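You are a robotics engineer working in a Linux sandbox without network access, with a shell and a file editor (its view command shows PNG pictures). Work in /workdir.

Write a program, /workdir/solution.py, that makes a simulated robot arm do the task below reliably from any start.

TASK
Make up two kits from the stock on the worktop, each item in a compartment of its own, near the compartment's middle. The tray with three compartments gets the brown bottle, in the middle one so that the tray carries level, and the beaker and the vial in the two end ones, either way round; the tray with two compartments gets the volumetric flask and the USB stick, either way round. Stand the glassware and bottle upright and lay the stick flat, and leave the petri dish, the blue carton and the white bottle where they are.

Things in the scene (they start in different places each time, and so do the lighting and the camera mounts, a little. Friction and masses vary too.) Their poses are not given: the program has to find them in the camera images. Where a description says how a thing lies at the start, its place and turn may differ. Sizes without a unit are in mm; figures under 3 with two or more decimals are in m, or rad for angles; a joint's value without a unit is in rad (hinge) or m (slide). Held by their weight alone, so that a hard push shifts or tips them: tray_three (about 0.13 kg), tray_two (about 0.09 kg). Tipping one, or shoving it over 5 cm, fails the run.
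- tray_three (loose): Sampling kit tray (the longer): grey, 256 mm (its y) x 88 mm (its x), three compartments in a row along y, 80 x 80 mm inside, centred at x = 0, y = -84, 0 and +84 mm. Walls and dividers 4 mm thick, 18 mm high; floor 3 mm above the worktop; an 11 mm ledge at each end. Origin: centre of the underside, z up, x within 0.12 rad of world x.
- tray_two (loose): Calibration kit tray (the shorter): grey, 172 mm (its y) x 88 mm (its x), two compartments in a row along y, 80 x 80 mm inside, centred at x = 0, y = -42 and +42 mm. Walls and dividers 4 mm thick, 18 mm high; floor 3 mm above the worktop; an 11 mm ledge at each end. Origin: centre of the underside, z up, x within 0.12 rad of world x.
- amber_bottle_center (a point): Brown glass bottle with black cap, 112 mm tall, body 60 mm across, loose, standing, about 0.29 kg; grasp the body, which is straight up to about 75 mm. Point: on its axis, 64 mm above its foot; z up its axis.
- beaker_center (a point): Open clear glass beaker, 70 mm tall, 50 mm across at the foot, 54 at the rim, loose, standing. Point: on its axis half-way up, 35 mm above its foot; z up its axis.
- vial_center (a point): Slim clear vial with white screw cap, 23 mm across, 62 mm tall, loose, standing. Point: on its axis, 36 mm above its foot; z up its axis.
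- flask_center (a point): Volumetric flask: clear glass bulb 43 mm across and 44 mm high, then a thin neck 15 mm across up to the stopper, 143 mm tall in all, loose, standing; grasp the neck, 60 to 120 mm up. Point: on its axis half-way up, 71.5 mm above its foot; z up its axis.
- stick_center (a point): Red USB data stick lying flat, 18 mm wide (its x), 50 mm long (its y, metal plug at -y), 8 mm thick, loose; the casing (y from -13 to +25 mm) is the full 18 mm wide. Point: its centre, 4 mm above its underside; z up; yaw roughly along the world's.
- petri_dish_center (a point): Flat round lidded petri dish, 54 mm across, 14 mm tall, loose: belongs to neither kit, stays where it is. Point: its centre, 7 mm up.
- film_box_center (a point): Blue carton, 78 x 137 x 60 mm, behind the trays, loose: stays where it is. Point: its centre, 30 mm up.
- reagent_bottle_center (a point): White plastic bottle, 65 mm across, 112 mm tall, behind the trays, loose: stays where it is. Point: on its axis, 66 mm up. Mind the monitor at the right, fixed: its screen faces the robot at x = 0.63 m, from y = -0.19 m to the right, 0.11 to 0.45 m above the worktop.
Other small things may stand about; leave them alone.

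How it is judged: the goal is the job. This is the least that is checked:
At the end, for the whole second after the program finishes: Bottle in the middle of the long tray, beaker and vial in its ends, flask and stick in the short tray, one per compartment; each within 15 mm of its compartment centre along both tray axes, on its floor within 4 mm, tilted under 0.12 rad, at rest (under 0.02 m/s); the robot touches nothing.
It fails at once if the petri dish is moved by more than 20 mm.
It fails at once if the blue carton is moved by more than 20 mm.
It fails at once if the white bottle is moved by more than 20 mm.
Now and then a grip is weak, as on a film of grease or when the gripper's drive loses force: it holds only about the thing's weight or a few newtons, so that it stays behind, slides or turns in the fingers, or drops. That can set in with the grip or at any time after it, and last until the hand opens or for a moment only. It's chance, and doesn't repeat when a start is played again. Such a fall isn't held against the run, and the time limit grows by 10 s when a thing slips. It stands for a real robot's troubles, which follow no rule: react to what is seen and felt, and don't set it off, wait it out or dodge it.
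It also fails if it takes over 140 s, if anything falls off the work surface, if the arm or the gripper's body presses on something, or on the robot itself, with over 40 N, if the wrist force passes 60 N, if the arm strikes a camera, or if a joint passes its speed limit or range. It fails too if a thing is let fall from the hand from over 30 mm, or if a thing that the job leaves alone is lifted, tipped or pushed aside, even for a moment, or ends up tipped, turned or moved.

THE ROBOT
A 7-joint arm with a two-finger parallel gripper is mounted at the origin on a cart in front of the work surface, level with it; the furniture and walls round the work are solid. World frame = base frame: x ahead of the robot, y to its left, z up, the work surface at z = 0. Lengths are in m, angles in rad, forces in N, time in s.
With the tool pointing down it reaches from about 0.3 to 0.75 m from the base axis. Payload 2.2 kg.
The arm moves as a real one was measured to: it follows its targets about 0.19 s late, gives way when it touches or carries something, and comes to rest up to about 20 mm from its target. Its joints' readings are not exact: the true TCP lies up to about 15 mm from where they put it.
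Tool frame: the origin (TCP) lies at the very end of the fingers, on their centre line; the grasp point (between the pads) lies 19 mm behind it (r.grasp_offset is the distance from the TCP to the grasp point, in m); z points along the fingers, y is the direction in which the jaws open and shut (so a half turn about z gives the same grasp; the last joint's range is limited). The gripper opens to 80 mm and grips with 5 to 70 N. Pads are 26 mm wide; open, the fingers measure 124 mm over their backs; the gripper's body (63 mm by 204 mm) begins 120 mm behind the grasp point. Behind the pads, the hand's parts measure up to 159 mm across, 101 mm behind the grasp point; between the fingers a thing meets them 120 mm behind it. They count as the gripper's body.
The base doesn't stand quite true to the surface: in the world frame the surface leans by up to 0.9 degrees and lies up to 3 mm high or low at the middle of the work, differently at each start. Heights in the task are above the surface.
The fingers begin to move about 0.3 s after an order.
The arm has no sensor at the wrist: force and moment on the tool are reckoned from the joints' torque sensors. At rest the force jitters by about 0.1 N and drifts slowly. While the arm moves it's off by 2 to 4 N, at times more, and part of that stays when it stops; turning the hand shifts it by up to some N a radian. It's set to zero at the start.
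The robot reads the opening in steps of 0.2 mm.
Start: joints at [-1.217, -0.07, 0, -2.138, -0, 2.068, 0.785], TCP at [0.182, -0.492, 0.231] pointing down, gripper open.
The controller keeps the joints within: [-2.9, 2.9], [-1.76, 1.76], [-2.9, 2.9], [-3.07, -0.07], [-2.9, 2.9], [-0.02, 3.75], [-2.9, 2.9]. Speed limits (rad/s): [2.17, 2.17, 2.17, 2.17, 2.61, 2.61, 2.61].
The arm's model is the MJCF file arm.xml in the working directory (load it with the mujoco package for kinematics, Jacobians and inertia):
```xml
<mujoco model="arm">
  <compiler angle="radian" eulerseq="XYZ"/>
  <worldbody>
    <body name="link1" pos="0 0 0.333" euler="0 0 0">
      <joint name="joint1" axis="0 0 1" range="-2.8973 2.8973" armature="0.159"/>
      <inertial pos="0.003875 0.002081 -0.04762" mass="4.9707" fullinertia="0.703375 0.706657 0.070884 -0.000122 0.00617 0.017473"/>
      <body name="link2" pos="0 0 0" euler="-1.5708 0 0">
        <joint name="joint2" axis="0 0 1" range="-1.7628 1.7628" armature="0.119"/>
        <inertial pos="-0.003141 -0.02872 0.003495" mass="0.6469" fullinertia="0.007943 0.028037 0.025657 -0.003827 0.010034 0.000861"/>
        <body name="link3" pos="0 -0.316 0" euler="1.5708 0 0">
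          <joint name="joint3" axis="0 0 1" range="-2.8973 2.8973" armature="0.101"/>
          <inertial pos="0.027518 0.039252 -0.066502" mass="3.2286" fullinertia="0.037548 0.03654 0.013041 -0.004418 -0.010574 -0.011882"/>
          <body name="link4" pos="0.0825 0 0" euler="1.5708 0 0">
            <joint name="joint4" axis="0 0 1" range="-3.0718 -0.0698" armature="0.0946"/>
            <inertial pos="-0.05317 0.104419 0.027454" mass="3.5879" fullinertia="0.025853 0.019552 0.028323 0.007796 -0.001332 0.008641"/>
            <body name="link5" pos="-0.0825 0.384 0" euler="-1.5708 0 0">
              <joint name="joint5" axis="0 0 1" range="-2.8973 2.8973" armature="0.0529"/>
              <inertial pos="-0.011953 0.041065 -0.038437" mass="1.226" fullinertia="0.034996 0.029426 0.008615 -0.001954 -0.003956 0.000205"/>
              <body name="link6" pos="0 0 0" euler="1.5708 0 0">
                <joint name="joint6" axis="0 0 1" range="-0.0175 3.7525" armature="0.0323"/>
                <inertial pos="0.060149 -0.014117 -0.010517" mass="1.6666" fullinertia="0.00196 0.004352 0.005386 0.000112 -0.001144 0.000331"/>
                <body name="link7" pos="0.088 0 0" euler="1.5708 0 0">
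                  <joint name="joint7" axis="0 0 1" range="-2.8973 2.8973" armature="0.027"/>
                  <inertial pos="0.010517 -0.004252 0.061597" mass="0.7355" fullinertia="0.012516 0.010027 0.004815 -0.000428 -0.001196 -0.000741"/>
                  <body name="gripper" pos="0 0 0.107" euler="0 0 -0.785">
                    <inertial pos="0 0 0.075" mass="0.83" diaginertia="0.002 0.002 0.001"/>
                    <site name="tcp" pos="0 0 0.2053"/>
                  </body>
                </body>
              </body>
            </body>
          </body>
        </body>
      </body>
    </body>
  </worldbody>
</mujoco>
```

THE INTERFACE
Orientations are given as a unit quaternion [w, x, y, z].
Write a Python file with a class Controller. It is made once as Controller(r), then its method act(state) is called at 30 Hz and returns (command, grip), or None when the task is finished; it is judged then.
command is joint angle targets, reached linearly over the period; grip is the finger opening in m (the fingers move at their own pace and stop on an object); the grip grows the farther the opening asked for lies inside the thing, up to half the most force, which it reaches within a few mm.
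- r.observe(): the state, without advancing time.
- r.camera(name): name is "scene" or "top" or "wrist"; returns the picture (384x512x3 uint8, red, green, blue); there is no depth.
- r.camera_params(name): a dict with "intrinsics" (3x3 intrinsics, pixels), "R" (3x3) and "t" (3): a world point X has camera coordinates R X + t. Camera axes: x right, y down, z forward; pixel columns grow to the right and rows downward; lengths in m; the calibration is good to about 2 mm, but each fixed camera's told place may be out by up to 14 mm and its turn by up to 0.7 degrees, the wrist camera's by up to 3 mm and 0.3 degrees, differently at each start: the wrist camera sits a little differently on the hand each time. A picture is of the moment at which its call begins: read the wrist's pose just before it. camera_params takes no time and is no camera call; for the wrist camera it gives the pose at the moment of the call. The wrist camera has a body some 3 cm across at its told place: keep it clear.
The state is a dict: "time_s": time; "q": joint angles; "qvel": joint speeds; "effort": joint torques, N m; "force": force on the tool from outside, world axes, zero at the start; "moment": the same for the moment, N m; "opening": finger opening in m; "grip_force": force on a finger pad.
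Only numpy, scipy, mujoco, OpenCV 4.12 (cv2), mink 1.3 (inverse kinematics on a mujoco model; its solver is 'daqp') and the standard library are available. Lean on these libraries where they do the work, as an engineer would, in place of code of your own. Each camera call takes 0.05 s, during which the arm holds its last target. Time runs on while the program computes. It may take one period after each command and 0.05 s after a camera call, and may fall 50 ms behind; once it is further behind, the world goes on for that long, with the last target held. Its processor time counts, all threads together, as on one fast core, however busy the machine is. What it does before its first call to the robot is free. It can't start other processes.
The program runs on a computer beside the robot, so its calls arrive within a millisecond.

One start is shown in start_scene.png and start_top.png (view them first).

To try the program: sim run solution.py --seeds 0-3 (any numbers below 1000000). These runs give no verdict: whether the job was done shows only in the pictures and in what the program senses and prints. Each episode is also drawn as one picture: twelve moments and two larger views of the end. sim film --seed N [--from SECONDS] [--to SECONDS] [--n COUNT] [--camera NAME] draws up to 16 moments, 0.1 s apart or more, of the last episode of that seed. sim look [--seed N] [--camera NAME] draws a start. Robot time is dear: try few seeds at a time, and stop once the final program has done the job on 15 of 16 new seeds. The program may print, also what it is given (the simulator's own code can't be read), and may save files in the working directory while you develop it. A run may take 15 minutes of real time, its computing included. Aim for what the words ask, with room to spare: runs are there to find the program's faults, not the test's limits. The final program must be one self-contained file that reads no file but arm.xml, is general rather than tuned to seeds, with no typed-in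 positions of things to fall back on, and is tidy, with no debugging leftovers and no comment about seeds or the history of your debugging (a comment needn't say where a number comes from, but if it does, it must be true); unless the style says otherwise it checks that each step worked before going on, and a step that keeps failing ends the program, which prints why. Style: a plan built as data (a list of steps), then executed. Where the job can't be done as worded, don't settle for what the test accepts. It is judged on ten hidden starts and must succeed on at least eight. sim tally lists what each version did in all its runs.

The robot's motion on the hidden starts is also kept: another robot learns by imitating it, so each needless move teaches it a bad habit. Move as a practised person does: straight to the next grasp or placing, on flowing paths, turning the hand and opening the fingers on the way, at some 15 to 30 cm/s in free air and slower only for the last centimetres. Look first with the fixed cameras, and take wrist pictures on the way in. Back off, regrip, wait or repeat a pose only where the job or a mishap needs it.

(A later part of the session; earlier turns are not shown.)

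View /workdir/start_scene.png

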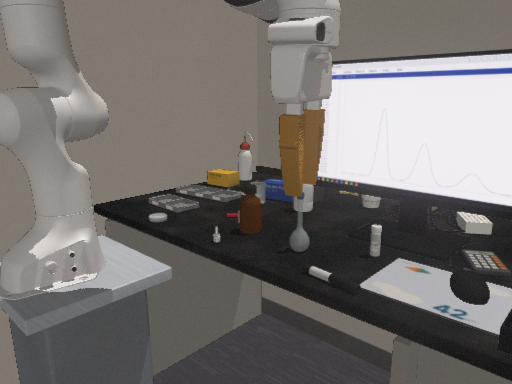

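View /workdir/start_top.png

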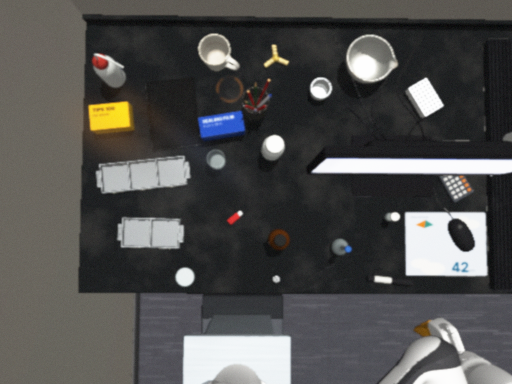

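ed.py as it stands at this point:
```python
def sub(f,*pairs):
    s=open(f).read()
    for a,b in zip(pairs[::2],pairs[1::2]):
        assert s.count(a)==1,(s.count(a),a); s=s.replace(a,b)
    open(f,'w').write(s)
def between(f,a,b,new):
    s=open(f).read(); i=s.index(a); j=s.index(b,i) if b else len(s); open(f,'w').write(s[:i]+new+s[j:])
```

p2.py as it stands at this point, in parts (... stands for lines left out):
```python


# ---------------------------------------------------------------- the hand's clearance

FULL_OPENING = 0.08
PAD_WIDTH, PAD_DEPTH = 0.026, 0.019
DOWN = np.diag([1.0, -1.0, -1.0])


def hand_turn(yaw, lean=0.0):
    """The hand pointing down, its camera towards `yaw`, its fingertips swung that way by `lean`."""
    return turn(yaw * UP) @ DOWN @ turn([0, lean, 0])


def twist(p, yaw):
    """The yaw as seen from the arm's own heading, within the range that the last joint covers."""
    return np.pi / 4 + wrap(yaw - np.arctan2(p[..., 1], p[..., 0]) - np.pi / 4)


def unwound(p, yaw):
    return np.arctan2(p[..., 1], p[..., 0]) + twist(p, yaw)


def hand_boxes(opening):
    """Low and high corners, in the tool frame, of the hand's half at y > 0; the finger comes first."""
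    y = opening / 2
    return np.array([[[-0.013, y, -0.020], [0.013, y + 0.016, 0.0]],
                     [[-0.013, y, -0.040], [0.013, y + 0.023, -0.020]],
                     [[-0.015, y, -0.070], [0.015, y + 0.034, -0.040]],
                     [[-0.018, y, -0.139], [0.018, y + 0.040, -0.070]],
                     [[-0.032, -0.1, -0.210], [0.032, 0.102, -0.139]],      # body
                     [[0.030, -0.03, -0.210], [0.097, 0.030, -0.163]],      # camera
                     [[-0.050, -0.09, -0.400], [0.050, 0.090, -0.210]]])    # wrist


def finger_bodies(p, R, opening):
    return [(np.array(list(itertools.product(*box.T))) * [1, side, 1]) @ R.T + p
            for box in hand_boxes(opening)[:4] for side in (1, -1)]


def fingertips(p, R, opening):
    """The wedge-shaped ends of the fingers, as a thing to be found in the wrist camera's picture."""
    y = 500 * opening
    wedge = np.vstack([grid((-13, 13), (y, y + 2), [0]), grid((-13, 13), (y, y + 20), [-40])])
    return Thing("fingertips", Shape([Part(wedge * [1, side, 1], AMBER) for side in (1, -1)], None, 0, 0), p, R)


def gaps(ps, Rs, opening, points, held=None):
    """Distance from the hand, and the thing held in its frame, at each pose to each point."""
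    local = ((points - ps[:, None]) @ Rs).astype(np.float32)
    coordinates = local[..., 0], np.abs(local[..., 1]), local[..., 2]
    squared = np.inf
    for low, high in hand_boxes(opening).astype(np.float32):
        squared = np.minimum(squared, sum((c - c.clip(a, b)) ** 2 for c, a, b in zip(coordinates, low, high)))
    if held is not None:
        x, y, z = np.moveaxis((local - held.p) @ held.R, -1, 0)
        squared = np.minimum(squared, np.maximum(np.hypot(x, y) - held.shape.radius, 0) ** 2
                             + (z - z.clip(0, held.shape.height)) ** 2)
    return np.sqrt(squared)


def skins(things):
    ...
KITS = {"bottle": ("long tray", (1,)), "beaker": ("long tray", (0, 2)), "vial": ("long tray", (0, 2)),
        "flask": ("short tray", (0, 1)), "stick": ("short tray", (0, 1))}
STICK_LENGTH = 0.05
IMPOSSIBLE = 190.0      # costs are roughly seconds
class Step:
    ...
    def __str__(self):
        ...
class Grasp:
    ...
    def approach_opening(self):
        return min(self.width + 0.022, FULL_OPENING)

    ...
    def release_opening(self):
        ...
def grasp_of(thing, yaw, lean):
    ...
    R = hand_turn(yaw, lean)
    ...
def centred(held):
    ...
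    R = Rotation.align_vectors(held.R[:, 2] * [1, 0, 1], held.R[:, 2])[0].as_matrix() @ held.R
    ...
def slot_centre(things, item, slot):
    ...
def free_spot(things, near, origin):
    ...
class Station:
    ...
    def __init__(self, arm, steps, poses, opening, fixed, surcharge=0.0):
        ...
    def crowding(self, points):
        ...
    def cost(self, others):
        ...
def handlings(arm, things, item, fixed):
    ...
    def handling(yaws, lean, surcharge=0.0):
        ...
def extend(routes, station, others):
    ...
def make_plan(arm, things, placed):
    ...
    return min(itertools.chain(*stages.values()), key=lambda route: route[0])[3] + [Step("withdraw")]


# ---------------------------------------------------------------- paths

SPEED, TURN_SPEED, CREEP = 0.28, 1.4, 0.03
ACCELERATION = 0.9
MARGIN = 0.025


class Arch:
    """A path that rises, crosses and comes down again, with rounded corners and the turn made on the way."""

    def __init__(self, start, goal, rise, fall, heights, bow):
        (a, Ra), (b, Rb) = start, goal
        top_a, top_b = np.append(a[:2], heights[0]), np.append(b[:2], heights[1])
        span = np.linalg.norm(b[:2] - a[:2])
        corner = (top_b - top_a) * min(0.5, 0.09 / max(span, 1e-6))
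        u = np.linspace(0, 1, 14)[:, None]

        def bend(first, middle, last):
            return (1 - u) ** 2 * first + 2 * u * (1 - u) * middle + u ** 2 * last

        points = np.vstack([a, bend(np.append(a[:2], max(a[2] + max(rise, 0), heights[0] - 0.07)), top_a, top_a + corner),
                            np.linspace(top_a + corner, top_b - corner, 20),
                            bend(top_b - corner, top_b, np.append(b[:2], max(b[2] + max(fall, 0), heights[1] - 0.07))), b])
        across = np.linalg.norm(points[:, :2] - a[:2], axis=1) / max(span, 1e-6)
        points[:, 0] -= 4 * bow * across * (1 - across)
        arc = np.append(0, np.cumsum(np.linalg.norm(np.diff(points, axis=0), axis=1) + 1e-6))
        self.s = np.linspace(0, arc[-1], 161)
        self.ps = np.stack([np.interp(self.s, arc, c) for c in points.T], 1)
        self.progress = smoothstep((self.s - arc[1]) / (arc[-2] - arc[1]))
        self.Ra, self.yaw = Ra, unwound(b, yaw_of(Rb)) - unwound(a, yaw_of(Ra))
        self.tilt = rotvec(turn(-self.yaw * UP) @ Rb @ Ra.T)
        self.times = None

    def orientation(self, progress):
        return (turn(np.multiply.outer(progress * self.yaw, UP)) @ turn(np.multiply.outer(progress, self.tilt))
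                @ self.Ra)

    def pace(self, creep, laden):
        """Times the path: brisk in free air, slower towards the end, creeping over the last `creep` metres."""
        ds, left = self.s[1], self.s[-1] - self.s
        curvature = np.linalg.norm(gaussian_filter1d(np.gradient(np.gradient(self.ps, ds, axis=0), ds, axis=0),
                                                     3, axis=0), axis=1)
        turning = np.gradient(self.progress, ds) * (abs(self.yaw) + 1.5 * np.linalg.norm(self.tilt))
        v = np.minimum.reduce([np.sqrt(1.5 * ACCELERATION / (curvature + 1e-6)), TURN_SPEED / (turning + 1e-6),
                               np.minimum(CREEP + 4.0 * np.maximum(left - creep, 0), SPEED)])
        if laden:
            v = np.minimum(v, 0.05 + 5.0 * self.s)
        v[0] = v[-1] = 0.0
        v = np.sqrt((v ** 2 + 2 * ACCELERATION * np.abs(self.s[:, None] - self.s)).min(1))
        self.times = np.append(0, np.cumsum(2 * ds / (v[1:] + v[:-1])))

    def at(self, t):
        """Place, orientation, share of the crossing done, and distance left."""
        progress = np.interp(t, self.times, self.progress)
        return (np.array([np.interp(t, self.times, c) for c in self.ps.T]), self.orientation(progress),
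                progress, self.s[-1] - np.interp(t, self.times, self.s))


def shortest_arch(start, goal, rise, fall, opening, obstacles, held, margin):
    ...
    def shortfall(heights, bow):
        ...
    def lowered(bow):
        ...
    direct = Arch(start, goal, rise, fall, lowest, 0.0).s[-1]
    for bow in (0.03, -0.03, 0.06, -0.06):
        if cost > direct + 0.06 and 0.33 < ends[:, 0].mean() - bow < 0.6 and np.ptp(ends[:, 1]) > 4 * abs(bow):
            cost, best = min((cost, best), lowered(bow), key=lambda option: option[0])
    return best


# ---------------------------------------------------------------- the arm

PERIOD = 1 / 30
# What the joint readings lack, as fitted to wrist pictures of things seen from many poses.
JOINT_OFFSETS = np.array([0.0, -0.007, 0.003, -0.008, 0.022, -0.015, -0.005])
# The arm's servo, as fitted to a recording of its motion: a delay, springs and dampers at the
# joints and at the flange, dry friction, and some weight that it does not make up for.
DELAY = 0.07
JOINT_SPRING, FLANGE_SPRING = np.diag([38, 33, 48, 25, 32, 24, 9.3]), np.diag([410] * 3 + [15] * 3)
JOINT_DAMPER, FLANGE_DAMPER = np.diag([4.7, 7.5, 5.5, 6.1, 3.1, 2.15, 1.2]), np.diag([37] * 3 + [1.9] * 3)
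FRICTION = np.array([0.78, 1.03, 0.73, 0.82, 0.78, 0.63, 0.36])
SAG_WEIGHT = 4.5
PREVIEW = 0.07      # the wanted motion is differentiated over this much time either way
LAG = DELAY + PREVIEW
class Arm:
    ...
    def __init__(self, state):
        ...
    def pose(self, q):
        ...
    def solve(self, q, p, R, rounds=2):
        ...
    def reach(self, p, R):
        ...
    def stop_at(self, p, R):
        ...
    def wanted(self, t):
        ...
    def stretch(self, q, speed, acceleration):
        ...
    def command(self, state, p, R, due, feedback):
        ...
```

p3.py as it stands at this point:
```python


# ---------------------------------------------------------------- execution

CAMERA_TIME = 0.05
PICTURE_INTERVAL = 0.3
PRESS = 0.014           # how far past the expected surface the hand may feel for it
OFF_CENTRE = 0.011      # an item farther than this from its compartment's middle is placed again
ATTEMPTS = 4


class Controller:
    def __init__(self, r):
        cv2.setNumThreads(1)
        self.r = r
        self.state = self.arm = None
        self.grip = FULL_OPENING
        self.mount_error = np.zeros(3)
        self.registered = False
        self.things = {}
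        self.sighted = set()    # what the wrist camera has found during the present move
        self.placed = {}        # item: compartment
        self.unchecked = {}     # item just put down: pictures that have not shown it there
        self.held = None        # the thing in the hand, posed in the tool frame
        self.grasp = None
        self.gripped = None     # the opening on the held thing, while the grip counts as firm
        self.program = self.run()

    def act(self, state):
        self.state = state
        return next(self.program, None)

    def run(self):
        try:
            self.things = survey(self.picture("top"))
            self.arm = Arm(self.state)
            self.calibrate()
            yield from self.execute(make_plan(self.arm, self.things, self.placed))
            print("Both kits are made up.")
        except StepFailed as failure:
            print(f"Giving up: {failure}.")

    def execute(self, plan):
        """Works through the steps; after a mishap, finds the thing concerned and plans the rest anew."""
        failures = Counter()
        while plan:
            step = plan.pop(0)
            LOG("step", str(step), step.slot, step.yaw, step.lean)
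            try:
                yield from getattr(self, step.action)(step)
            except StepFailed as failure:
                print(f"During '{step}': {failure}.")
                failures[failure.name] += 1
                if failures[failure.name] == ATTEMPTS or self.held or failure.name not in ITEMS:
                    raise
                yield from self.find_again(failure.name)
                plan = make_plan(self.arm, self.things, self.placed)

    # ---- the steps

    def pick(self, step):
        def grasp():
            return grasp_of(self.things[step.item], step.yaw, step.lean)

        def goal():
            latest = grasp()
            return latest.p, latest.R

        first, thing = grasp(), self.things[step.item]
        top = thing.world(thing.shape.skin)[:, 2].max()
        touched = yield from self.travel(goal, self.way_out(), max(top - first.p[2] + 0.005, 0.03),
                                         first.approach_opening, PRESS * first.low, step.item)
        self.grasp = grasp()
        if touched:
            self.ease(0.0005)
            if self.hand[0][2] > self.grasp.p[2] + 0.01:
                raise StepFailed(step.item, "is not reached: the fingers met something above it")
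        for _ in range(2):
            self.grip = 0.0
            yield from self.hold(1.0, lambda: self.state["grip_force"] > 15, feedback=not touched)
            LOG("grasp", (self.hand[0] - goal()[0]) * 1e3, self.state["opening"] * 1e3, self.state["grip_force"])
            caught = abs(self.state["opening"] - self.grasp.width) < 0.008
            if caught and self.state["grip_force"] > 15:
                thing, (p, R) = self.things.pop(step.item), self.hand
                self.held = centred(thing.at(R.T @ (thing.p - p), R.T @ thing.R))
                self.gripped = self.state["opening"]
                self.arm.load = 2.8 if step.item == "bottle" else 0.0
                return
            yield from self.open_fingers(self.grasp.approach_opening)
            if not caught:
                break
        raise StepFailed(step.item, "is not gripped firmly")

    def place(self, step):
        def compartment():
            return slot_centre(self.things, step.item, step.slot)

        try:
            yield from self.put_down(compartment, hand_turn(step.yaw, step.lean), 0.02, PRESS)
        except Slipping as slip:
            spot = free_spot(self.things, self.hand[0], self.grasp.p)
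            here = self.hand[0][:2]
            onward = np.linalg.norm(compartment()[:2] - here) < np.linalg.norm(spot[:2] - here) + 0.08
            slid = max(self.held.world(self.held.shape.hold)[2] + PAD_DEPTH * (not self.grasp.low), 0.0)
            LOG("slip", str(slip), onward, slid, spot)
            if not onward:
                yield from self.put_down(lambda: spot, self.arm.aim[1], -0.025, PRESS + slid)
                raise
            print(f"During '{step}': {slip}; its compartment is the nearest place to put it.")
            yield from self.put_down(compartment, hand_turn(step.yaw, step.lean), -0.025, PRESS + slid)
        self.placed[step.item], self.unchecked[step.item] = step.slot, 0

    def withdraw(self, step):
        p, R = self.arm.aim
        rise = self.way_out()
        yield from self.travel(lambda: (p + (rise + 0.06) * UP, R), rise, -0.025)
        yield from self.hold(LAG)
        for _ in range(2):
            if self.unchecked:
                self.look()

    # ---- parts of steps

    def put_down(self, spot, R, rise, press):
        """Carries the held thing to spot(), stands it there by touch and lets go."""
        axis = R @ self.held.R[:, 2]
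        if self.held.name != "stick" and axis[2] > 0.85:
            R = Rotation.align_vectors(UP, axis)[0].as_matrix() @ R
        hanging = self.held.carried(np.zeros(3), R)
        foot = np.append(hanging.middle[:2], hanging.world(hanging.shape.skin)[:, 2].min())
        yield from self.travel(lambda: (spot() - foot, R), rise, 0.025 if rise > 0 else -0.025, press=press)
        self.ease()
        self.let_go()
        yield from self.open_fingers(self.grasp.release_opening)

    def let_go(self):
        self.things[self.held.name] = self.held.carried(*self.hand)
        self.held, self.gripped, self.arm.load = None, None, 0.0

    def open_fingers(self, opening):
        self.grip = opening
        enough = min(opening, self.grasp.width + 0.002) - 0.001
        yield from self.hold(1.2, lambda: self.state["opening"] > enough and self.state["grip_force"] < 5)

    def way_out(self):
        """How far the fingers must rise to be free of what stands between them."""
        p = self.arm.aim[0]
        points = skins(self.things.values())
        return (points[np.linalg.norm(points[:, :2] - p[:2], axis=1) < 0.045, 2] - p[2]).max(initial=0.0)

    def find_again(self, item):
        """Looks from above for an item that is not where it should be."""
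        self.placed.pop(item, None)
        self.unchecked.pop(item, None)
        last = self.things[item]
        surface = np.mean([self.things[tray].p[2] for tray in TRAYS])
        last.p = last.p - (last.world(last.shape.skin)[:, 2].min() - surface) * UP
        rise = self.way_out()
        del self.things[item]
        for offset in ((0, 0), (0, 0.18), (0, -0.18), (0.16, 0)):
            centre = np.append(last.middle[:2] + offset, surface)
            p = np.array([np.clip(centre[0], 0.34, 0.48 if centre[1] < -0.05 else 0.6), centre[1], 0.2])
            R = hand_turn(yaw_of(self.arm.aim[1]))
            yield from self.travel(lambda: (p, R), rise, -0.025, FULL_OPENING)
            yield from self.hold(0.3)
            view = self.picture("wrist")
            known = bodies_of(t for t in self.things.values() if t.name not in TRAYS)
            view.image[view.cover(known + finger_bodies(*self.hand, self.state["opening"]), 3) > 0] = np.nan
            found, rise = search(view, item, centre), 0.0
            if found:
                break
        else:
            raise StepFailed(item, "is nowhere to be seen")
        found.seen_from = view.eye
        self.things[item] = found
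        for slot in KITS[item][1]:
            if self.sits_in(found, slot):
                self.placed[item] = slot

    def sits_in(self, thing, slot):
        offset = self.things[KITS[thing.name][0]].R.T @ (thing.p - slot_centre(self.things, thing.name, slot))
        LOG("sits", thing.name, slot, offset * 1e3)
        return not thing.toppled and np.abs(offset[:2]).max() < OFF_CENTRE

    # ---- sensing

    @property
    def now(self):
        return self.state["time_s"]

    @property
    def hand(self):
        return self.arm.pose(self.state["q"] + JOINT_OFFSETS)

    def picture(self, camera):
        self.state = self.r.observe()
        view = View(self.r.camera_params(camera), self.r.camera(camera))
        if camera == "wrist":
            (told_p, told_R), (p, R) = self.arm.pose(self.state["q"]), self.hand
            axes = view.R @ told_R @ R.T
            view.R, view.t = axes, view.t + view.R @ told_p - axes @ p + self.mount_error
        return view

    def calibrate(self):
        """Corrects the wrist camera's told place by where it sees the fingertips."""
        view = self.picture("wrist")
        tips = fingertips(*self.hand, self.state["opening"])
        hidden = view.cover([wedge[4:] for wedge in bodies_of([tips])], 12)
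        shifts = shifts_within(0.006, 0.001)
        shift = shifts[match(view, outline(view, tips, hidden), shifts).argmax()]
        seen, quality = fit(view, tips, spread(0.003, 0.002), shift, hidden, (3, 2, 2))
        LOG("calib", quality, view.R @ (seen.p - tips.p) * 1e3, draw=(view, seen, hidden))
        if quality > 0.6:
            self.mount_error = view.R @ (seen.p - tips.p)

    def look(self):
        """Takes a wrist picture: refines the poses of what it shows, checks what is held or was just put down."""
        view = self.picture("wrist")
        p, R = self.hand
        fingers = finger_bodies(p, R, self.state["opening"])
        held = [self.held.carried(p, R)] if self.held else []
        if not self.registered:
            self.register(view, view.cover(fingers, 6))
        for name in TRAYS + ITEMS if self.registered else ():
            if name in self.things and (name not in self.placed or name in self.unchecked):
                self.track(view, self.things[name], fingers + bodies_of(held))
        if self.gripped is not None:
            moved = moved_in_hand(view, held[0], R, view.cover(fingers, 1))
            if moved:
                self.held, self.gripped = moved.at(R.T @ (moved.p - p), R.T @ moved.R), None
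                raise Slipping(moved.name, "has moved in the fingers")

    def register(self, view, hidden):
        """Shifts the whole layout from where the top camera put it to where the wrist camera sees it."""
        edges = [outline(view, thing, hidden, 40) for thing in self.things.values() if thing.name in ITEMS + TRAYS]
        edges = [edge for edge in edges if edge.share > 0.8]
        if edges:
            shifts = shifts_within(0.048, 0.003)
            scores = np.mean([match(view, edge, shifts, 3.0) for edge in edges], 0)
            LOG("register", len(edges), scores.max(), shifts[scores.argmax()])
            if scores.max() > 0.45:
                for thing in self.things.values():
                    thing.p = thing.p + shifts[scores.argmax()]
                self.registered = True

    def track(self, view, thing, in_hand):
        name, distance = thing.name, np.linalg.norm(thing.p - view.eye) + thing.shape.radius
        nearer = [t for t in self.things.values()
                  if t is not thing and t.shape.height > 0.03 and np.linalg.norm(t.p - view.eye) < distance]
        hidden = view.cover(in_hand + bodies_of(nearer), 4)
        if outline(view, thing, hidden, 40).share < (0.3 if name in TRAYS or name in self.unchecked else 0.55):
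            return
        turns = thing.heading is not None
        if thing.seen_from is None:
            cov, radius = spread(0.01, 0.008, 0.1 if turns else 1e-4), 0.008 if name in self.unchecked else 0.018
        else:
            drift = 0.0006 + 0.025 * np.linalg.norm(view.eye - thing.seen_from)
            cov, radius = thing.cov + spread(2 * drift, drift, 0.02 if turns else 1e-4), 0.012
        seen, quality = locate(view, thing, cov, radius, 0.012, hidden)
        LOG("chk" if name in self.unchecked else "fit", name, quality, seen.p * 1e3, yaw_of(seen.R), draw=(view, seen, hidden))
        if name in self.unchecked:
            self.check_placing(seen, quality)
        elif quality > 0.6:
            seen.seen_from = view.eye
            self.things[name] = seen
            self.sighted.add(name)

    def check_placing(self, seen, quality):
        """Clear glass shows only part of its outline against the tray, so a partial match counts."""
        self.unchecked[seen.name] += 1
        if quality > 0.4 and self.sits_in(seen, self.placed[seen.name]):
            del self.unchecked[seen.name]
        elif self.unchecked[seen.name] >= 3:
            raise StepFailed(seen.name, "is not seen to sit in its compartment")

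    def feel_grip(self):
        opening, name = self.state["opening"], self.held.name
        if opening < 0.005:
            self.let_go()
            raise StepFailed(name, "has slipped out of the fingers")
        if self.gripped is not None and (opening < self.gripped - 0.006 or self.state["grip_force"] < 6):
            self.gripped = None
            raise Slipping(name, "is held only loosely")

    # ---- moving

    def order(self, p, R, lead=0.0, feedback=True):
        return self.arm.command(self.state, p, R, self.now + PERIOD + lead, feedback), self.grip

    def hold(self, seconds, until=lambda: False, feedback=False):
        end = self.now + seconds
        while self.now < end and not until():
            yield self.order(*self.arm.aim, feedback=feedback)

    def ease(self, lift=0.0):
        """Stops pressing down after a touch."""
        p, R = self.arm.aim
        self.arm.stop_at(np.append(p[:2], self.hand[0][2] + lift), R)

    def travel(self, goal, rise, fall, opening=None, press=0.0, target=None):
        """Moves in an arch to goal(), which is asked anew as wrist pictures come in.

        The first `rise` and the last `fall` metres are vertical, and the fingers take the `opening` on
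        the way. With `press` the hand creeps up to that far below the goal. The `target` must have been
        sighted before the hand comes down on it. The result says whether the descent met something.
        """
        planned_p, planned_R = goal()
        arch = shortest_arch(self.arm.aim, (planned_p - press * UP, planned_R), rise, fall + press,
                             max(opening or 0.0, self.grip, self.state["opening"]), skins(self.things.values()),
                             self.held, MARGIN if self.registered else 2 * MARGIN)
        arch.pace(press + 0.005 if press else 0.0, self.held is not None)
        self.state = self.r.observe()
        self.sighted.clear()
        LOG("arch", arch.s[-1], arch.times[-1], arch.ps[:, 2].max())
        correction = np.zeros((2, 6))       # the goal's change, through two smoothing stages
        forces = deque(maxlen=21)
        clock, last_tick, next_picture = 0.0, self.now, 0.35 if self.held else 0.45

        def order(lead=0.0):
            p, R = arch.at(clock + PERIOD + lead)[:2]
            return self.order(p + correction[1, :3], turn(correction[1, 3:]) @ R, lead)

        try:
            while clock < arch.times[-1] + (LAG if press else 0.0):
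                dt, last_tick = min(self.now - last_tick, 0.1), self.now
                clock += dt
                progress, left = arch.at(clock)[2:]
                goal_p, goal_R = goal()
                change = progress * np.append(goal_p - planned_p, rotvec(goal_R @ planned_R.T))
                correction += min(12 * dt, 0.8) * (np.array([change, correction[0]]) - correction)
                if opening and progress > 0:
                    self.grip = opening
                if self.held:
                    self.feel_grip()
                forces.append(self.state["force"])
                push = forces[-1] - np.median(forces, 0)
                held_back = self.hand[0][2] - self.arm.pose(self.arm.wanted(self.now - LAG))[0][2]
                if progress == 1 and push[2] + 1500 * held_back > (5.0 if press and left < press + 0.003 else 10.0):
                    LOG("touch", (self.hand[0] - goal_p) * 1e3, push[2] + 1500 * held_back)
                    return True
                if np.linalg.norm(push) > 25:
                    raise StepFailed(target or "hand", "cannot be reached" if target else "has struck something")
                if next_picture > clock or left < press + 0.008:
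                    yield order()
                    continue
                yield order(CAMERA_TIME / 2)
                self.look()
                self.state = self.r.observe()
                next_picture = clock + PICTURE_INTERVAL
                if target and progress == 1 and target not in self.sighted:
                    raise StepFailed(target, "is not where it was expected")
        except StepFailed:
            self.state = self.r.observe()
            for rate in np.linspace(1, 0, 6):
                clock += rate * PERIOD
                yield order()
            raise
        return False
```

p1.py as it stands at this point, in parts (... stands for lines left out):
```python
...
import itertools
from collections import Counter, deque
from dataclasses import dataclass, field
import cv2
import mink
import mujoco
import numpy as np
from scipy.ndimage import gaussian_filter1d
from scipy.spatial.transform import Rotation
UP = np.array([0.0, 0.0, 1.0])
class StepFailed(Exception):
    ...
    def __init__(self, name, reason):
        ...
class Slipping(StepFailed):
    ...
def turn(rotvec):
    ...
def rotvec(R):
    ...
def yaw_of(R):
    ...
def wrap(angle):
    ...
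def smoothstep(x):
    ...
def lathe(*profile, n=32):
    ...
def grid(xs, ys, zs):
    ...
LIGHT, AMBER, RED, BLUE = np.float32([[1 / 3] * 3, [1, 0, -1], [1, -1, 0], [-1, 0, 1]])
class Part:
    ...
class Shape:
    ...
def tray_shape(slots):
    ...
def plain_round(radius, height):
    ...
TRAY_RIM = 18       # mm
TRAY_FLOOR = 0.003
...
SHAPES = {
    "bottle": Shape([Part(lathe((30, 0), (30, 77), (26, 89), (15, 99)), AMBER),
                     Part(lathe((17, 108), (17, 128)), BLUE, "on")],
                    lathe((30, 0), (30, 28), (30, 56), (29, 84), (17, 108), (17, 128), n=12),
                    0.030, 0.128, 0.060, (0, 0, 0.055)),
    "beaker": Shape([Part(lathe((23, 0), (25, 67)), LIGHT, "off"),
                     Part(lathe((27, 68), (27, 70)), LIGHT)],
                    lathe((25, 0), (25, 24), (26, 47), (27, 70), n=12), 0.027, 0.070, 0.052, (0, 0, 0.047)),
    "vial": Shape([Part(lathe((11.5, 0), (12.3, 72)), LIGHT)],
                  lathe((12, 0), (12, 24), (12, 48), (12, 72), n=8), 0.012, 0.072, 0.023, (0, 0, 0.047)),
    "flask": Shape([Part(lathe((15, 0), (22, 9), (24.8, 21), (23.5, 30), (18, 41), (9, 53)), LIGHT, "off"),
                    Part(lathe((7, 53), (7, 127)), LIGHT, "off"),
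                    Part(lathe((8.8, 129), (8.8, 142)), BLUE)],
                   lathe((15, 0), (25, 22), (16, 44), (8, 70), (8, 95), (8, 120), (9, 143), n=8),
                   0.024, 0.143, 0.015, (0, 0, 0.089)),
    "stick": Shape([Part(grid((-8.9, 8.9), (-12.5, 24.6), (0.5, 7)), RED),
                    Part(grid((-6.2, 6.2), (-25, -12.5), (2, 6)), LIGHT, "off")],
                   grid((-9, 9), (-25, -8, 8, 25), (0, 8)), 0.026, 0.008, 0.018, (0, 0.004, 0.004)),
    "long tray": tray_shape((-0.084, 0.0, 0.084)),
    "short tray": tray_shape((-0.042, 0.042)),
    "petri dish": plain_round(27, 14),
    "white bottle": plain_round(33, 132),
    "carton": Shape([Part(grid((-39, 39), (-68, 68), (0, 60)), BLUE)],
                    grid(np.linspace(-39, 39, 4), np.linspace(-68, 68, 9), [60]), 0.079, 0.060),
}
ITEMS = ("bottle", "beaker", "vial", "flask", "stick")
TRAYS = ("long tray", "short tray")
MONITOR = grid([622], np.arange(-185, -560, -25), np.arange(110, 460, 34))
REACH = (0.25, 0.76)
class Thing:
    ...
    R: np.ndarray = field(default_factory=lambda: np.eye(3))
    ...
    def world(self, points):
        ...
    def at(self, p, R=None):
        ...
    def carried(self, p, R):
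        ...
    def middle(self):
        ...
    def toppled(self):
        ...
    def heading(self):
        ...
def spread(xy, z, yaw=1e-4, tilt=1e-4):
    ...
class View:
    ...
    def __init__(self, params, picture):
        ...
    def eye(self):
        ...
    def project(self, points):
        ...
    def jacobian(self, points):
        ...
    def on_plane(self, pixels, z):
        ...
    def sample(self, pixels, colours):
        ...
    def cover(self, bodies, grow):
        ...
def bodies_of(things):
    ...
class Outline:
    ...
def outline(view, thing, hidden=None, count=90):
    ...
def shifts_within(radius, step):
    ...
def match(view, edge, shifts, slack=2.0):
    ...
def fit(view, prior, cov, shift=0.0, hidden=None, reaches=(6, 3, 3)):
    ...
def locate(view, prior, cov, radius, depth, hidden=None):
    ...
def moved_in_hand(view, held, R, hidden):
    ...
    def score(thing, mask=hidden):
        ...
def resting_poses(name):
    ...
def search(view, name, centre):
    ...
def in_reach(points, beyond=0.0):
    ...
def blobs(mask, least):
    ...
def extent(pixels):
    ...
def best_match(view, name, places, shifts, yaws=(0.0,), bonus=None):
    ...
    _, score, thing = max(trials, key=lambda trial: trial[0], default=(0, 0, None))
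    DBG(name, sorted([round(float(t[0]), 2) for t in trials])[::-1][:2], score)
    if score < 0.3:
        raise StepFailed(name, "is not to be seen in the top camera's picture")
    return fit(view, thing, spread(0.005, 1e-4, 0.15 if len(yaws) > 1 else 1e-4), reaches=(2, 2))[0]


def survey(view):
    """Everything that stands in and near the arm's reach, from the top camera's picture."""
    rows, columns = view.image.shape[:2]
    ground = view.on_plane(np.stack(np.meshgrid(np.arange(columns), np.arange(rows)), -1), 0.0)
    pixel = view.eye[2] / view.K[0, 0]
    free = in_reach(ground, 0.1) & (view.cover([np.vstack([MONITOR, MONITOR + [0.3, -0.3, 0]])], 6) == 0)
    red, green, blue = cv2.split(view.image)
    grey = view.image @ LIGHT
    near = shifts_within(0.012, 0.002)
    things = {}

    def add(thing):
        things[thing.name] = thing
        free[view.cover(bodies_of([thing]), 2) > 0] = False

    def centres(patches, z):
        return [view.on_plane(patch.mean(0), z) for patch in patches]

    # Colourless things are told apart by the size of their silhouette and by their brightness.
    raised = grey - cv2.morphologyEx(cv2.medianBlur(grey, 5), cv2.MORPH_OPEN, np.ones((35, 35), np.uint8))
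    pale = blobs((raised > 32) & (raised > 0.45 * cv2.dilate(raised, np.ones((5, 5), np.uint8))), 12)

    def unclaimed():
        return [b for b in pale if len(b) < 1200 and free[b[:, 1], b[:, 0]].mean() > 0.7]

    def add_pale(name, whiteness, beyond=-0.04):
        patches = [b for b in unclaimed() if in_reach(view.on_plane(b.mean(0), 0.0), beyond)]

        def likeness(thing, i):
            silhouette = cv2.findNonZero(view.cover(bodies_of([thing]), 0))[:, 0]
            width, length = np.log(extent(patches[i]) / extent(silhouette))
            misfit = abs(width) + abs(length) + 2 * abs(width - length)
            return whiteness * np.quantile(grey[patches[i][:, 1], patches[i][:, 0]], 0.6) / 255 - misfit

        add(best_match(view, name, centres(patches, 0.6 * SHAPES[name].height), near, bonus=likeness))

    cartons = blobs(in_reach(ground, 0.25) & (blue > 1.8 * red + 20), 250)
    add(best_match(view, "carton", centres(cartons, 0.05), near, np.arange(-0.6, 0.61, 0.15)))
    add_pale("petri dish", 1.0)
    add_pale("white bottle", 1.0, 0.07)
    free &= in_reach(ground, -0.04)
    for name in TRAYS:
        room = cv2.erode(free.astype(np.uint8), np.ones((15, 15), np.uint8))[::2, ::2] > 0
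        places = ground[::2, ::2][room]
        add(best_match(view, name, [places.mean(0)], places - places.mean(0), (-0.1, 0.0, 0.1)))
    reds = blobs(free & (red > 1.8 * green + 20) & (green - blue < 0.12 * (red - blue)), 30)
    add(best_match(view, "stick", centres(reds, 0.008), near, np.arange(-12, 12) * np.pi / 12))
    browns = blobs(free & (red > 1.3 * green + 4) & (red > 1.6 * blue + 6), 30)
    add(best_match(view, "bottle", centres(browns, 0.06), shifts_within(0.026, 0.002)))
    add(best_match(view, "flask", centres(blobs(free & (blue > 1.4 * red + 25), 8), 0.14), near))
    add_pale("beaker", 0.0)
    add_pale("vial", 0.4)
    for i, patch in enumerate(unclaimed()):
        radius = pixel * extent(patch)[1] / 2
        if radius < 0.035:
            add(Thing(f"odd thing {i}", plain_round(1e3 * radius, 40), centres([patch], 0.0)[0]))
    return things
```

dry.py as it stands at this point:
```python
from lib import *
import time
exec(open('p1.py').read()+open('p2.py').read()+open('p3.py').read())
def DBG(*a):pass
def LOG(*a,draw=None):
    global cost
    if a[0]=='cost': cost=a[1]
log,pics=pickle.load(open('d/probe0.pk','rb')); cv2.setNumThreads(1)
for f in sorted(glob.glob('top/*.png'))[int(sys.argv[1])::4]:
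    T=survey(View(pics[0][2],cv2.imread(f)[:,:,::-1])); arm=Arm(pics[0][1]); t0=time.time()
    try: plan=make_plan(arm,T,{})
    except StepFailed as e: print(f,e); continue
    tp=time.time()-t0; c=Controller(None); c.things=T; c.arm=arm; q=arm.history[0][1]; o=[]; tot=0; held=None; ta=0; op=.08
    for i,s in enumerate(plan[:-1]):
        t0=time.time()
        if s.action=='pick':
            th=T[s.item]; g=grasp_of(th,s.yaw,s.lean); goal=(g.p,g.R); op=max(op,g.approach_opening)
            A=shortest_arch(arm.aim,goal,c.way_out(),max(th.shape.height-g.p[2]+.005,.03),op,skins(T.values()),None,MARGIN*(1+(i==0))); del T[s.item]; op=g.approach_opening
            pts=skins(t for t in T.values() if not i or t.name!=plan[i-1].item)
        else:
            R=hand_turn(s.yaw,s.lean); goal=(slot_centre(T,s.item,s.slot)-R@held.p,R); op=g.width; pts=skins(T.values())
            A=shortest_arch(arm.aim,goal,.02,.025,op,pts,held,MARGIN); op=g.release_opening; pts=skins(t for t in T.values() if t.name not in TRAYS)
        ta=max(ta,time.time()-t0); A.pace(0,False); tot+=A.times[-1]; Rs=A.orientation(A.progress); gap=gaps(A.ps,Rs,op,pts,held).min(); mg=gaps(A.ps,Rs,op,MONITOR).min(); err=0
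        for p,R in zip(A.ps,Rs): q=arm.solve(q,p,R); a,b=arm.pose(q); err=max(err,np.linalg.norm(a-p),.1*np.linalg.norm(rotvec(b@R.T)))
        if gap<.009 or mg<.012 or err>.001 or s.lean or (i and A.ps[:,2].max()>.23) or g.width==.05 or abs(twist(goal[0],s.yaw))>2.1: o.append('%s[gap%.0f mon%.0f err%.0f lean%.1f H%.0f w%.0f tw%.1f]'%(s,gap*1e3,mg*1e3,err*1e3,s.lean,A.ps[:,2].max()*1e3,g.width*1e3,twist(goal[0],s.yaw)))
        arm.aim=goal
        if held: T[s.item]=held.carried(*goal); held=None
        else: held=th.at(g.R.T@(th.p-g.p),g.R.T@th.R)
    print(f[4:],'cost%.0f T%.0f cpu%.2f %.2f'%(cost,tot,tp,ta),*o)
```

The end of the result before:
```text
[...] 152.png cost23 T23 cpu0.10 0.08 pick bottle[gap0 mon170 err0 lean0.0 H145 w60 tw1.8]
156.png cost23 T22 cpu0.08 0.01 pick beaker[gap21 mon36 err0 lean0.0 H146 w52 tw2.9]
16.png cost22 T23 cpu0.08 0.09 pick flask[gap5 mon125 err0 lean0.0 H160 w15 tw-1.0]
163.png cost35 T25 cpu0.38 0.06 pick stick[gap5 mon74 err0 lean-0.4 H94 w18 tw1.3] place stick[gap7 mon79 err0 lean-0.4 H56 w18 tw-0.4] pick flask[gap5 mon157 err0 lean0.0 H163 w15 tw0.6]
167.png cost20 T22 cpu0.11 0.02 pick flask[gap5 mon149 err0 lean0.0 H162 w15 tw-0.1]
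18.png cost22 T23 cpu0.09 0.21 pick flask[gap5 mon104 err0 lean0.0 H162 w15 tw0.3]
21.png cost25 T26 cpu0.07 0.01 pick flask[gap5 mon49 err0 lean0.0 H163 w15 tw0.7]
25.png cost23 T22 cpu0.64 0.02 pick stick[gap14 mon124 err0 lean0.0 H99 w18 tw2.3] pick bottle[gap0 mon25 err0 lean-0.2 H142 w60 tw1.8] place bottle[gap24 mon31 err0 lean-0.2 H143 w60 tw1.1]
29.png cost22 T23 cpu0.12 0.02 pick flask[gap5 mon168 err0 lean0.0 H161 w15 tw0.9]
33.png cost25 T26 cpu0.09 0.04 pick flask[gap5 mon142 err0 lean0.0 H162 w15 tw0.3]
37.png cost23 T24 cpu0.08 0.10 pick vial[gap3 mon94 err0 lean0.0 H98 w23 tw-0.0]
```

```bash
cd /workdir; python - <<'E'
from ed import *
between('p2.py','class Arch','    def pace','''class Arch:
    """A path that rises, crosses and comes down again, with rounded corners and the turn made on the way.

    It bows towards the robot by `bow`; `window` is the part of the crossing in which the hand turns.
    """

    def __init__(self, start, goal, rise, fall, heights, bow=0.0, window=(0, 1)):
        (a, Ra), (b, Rb) = start, goal
        top_a, top_b = np.append(a[:2], heights[0]), np.append(b[:2], heights[1])
        span = max(np.linalg.norm(b[:2] - a[:2]), 1e-6)
        corner = (top_b - top_a) * min(0.5, 0.09 / span)
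        u = np.linspace(0, 1, 14)[:, None]

        def bend(end, vertical, top, level):
            first = np.append(end[:2], max(end[2] + max(vertical, 0), top[2] - 0.07))
            return (1 - u) ** 2 * first + 2 * u * (1 - u) * top + u ** 2 * level

        points = np.vstack([a, bend(a, rise, top_a, top_a + corner), np.linspace(top_a + corner, top_b - corner, 20),
                            bend(b, fall, top_b, top_b - corner)[::-1], b])
        across = np.linalg.norm(points[:, :2] - a[:2], axis=1) / span
        side = np.cross(b - a, UP) / span
        points -= np.outer(4 * bow * across * (1 - across), side * np.sign(side @ a))
        arc = np.append(0, np.cumsum(np.linalg.norm(np.diff(points, axis=0), axis=1) + 1e-6))
        self.s = np.linspace(0, arc[-1], 161)
        self.ps = np.stack([np.interp(self.s, arc, c) for c in points.T], 1)
        crossing = (self.s - arc[1]) / (arc[-2] - arc[1])
        self.progress = smoothstep(crossing)
        self.turned = smoothstep((crossing - window[0]) / (window[1] - window[0]))
        self.Ra, self.yaw = Ra, unwound(b, yaw_of(Rb)) - unwound(a, yaw_of(Ra))
        self.tilt = rotvec(turn(-self.yaw * UP) @ Rb @ Ra.T)
        self.times = None

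    def orientation(self, turned):
        return turn(np.multiply.outer(turned * self.yaw, UP)) @ turn(np.multiply.outer(turned, self.tilt)) @ self.Ra

''')
between('p2.py','        progress = np.interp(t, self.times','# ---------------------------------------------------------------- the arm','''        *p, turned, progress, s = (np.interp(t, self.times, c) for c in (*self.ps.T, self.turned, self.progress, self.s))
        return np.array(p), self.orientation(turned), progress, self.s[-1] - s


def shortest_arch(start, goal, rise, fall, openings, obstacles, held, margin):
    """The shortest arch, over or round the obstacle points, that keeps the margin as far as its ends allow."""
    ends = np.array([start[0], goal[0]])
    points = obstacles[((obstacles > ends.min(0) - 0.22) & (obstacles < ends.max(0) + 0.22))[:, :2].all(1)]
    lowest = ends[:, 2] + [rise + CORNER, fall + CORNER]
    end_gaps = [gaps(p + np.outer([0, 0.02, 0.05, 0.1], UP), R, opening, points, held).min(initial=1)
                for (p, R), opening in zip((start, goal), openings)]

    def shortfall(arch):
        crossing = np.flatnonzero((arch.progress > 0) & (arch.progress < 1))[::4]
        ps = arch.ps[crossing]
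        opening = np.interp(arch.progress[crossing], [0, 0.2, 0.7, 0.9], [openings[0], *[max(openings)] * 2, openings[1]])
        gap = gaps(ps, arch.orientation(arch.turned[crossing]), opening[:, None], points, held).min(1, initial=1)
        allowed = (end_gaps + 0.25 * np.linalg.norm(ps[:, None, :2] - ends[:, :2], axis=2)).min(1)
        return (np.minimum(allowed, margin) - gap - 0.003).max(initial=0.0)

    def lowered(bow, window):
        """The lowest arch of this kind, and its length with a penalty if it is tight."""
        def arch(heights):
            return Arch(start, goal, rise, fall, heights, bow, window)

        tried = []
        for level in np.arange(lowest.min(), max(lowest.max(), 0.27) + 0.01, 0.025):
            heights = np.maximum(lowest, level)
            tried.append((shortfall(arch(heights)), level, heights))
            if not tried[-1][0]:
                break
        tight, _, heights = min(tried, key=lambda t: 20 * t[0] + t[1])
        for lower in 0.025 * np.eye(2):
            while (heights - lower >= lowest - 1e-6).all() and shortfall(arch(heights - lower)) <= tight:
                heights = heights - lower
        return arch(heights).s[-1] + 40 * tight + 0.5 * abs(bow) + 0.1 * (1 - np.ptp(window)), arch(heights)

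    cost, best = lowered(0.0, (0, 1))
    direct = Arch(start, goal, rise, fall, lowest).s[-1]
    span, distance = np.linalg.norm(np.diff(ends[:, :2], axis=0)), np.linalg.norm(ends[:, :2].mean(0))
    to_monitor = np.linalg.norm(ends[:, None] - MONITOR, axis=2).min(1)
    away = (0.35, 1) if to_monitor[0] < to_monitor[1] else (0, 0.65)
    for bow, window in ((0.03, (0, 1)), (-0.03, (0, 1)), (0.06, (0, 1)), (-0.06, (0, 1)), (0.0, away), (0.06, away)):
        if cost > direct + 0.06 and (bow == 0 or 0.33 < distance - bow < 0.62 and span > 3 * abs(bow)):
            cost, best = min((cost, best), lowered(bow, window), key=lambda option: option[0])
    return best


''')
sub('p2.py','np.gradient(self.progress, ds)','np.gradient(self.turned, ds)','MARGIN = 0.025\n','MARGIN = 0.025\nCORNER = 0.025      # least height of an arch\'s rounded corner\nDIRECT = -CORNER    # as a rise or fall: the arch need not go above that end at all\n',
'self.width + 0.022,','self.width + (0.016 if self.low else 0.022),')
between('p2.py','def hand_boxes','def fingertips','''def finger_bodies(p, R, opening):
    return [((np.array(list(itertools.product(*box.T))) + [0, opening / 2, 0]) * [1, side, 1]) @ R.T + p
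            for box in FINGER_BOXES for side in (1, -1)]


''')
between('p2.py','    coordinates = local[','    if held is not None','''    x, y, z = local[..., 0], np.abs(local[..., 1]), local[..., 2]
    squared = np.inf
    for boxes, across in ((FINGER_BOXES, y - np.float32(opening / 2)), (BODY_BOXES, y)):
        for low, high in boxes:
            squared = np.minimum(squared, sum((c - c.clip(a, b)) ** 2 for c, a, b in zip((x, across, z), low, high)))
''')
sub('p2.py','''DOWN = np.diag([1.0, -1.0, -1.0])
''','''DOWN = np.diag([1.0, -1.0, -1.0])
# Low and high corners in the tool frame; a finger's y counts from its pad.
FINGER_BOXES = np.float32([[[-13, 0, -20], [13, 16, 0]],
                           [[-13, 0, -40], [13, 23, -20]],
                           [[-15, 0, -70], [15, 34, -40]],
                           [[-18, 0, -139], [18, 40, -70]]]) / 1e3
BODY_BOXES = np.float32([[[-32, -102, -210], [32, 102, -139]],      # gripper
                         [[30, -30, -210], [97, 30, -163]],         # camera
                         [[-50, -90, -400], [50, 90, -210]]]) / 1e3     # wrist
''')
s=open('p3.py').read().replace('-0.025','DIRECT'); open('p3.py','w').write(s)
sub('p3.py','max(opening or 0.0, self.grip, self.state["opening"]), skins','(present, opening or present), skins','''        arch = shortest''','''        present = max(self.grip, self.state["opening"])
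        arch = shortest''',
'''            self.grip = 0.0
''','''            self.grip = 0.0
            yield from self.hold(0.15, feedback=not touched)
            self.look()     # a last, close view while the fingers get going
''')
between('p1.py','''    for i, patch in enumerate(unclaimed())''','    return things','''    for i, patch in enumerate(unclaimed()):
        if pixel * extent(patch)[1] < 0.07:
            add(odd_thing(f"odd thing {i}", view.on_plane(patch, 0.0), *1e3 * pixel * extent(patch)))
''')
sub('p1.py','def survey(','''def odd_thing(name, points, width, length):
    """An unknown small thing (sizes in mm): a compact one may stand tall, a long one may have dark ends."""
    if length < 2 * width:
        return Thing(name, plain_round(length / 2, 45), points.mean(0))
    along = np.linalg.eigh(np.cov(points[:, :2].T))[1][:, 1]
    skin = grid(np.linspace(-length, length, 9), (-width / 2, width / 2), [width])
    return Thing(name, Shape([Part(skin, LIGHT)], skin, length / 1e3, width / 1e3), points.mean(0),
                 turn(np.arctan2(along[1], along[0]) * UP))


def survey(''')
sub('dry.py','op=max(op,g.approach_opening)','op=(op,g.approach_opening)','.025,op,pts','.025,(op,op),pts','gap=gaps(A.ps,Rs,op,pts,held).min()','gap=gaps(A.ps[15*(not held):],Rs[15*(not held):],op,pts,held).min()',"print(f[4:],","if o: print(f[4:],"," or abs(twist(goal[0],s.yaw))>2.1","")
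E
for i in 0 1 2 3; do OMP_NUM_THREADS=1 python dry.py $i > o$i.txt 2>&1 & done; wait; cat o[0-3].txt
```

```text
135.png cost30 T26 cpu0.47 0.18 pick stick[gap17 mon17 err0 lean-0.4 H93 w18 tw1.3] place stick[gap17 mon17 err0 lean-0.4 H56 w18 tw-0.3]
153.png cost28 T26 cpu0.35 0.12 pick stick[gap7 mon175 err0 lean-0.4 H230 w18 tw-0.7] place stick[gap11 mon28 err0 lean-0.4 H175 w18 tw-0.2]
34.png cost33 T24 cpu0.68 0.19 pick beaker[gap3 mon19 err0 lean-0.4 H100 w52 tw2.1] place beaker[gap5 mon25 err0 lean-0.4 H81 w52 tw1.3]
10.png cost26 T24 cpu0.27 0.09 pick stick[gap18 mon18 err0 lean-0.4 H145 w18 tw1.6] place stick[gap19 mon19 err0 lean-0.4 H56 w18 tw1.1]
107.png cost26 T25 cpu0.42 0.10 pick flask[gap23 mon23 err0 lean-0.2 H159 w15 tw2.4] place flask[gap11 mon23 err0 lean-0.2 H165 w15 tw1.3]
114.png cost28 T24 cpu0.49 0.13 pick vial[gap19 mon23 err0 lean0.4 H161 w23 tw-0.6] place vial[gap21 mon26 err0 lean0.4 H81 w23 tw0.8]
125.png cost39 T25 cpu0.32 0.02 pick stick[gap13 mon57 err0 lean0.0 H94 w50 tw0.1] place stick[gap13 mon57 err0 lean-0.0 H50 w50 tw0.4]
129.png cost28 T27 cpu0.26 0.02 pick stick[gap29 mon29 err0 lean0.4 H160 w18 tw-0.7] place stick[gap22 mon29 err0 lean0.4 H95 w18 tw1.3]
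132.png cost27 T25 cpu0.30 0.11 pick beaker[gap11 mon11 err0 lean0.0 H275 w52 tw1.8] pick stick[gap16 mon16 err0 lean-0.4 H145 w18 tw2.1] place stick[gap16 mon16 err0 lean-0.4 H57 w18 tw1.1]
143.png cost23 T23 cpu0.41 0.14 pick flask[gap19 mon23 err0 lean-0.2 H169 w15 tw2.1] place flask[gap21 mon26 err0 lean-0.2 H122 w15 tw1.1]
154.png cost22 T24 cpu0.09 0.16 pick beaker[gap9 mon65 err0 lean0.0 H90 w52 tw0.0]
165.png cost22 T21 cpu0.08 0.03 pick stick[gap7 mon25 err0 lean0.0 H148 w18 tw-1.2] place stick[gap7 mon25 err0 lean0.0 H50 w18 tw-1.8]
27.png cost26 T24 cpu0.11 0.20 place flask[gap22 mon96 err0 lean0.0 H231 w15 tw-1.4]
39.png cost24 T23 cpu0.12 0.20 pick stick[gap7 mon63 err0 lean0.0 H156 w18 tw1.8] place stick[gap7 mon63 err0 lean0.0 H51 w18 tw1.1]
108.png cost26 T24 cpu0.63 0.09 pick vial[gap25 mon25 err0 lean-0.2 H238 w23 tw-2.2] place vial[gap25 mon25 err0 lean-0.2 H123 w23 tw-0.4] pick stick[gap25 mon25 err0 lean-0.2 H145 w18 tw1.7] place stick[gap26 mon26 err0 lean-0.2 H53 w18 tw-0.2]
115.png cost26 T24 cpu0.40 0.10 pick beaker[gap22 mon36 err0 lean-0.4 H92 w52 tw2.1] place beaker[gap4 mon34 err0 lean-0.4 H144 w52 tw1.3]
137.png cost42 T27 cpu0.31 0.09 pick stick[gap35 mon58 err0 lean-0.2 H93 w50 tw3.2] place stick[gap22 mon58 err0 lean-0.2 H93 w50 tw0.4]
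17.png cost37 T22 cpu0.27 0.04 pick stick[gap3 mon145 err0 lean0.2 H108 w50 tw-0.2] place stick[gap7 mon145 err0 lean0.2 H52 w50 tw0.4]
24.png cost43 T27 cpu0.78 0.02 pick stick[gap21 mon50 err0 lean0.4 H96 w50 tw0.7] place stick[gap21 mon50 err0 lean0.4 H56 w50 tw0.6] pick beaker[gap14 mon32 err0 lean-0.2 H89 w52 tw2.4] place beaker[gap24 mon32 err0 lean-0.2 H80 w52 tw1.0]
28.png cost28 T25 cpu0.48 0.16 pick stick[gap8 mon121 err0 lean-0.4 H93 w18 tw1.9] place stick[gap11 mon40 err0 lean-0.4 H140 w18 tw1.1]
105.png cost29 T25 cpu0.42 0.16 pick vial[gap13 mon25 err0 lean-0.4 H90 w23 tw2.4] place vial[gap16 mon29 err0 lean-0.4 H81 w23 tw1.3]
127.png cost23 T23 cpu0.49 0.07 pick vial[gap29 mon29 err0 lean0.4 H101 w23 tw0.6] place vial[gap33 mon33 err0 lean0.4 H80 w23 tw0.5]
130.png cost23 T23 cpu0.27 0.19 pick stick[gap23 mon31 err0 lean0.2 H90 w18 tw-1.3] place stick[gap23 mon38 err0 lean0.2 H54 w18 tw-0.5]
134.png cost26 T25 cpu0.14 0.19 pick stick[gap7 mon32 err0 lean0.0 H145 w18 tw1.7] place stick[gap7 mon32 err0 lean0.0 H51 w18 tw-0.2]
163.png cost30 T25 cpu0.39 0.06 pick stick[gap7 mon74 err0 lean-0.4 H94 w18 tw1.3] place stick[gap7 mon79 err0 lean-0.4 H56 w18 tw-0.4]
25.png cost23 T22 cpu0.38 0.02 pick bottle[gap19 mon25 err0 lean-0.2 H142 w60 tw1.8] place bottle[gap24 mon31 err0 lean-0.2 H143 w60 tw1.1]
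```

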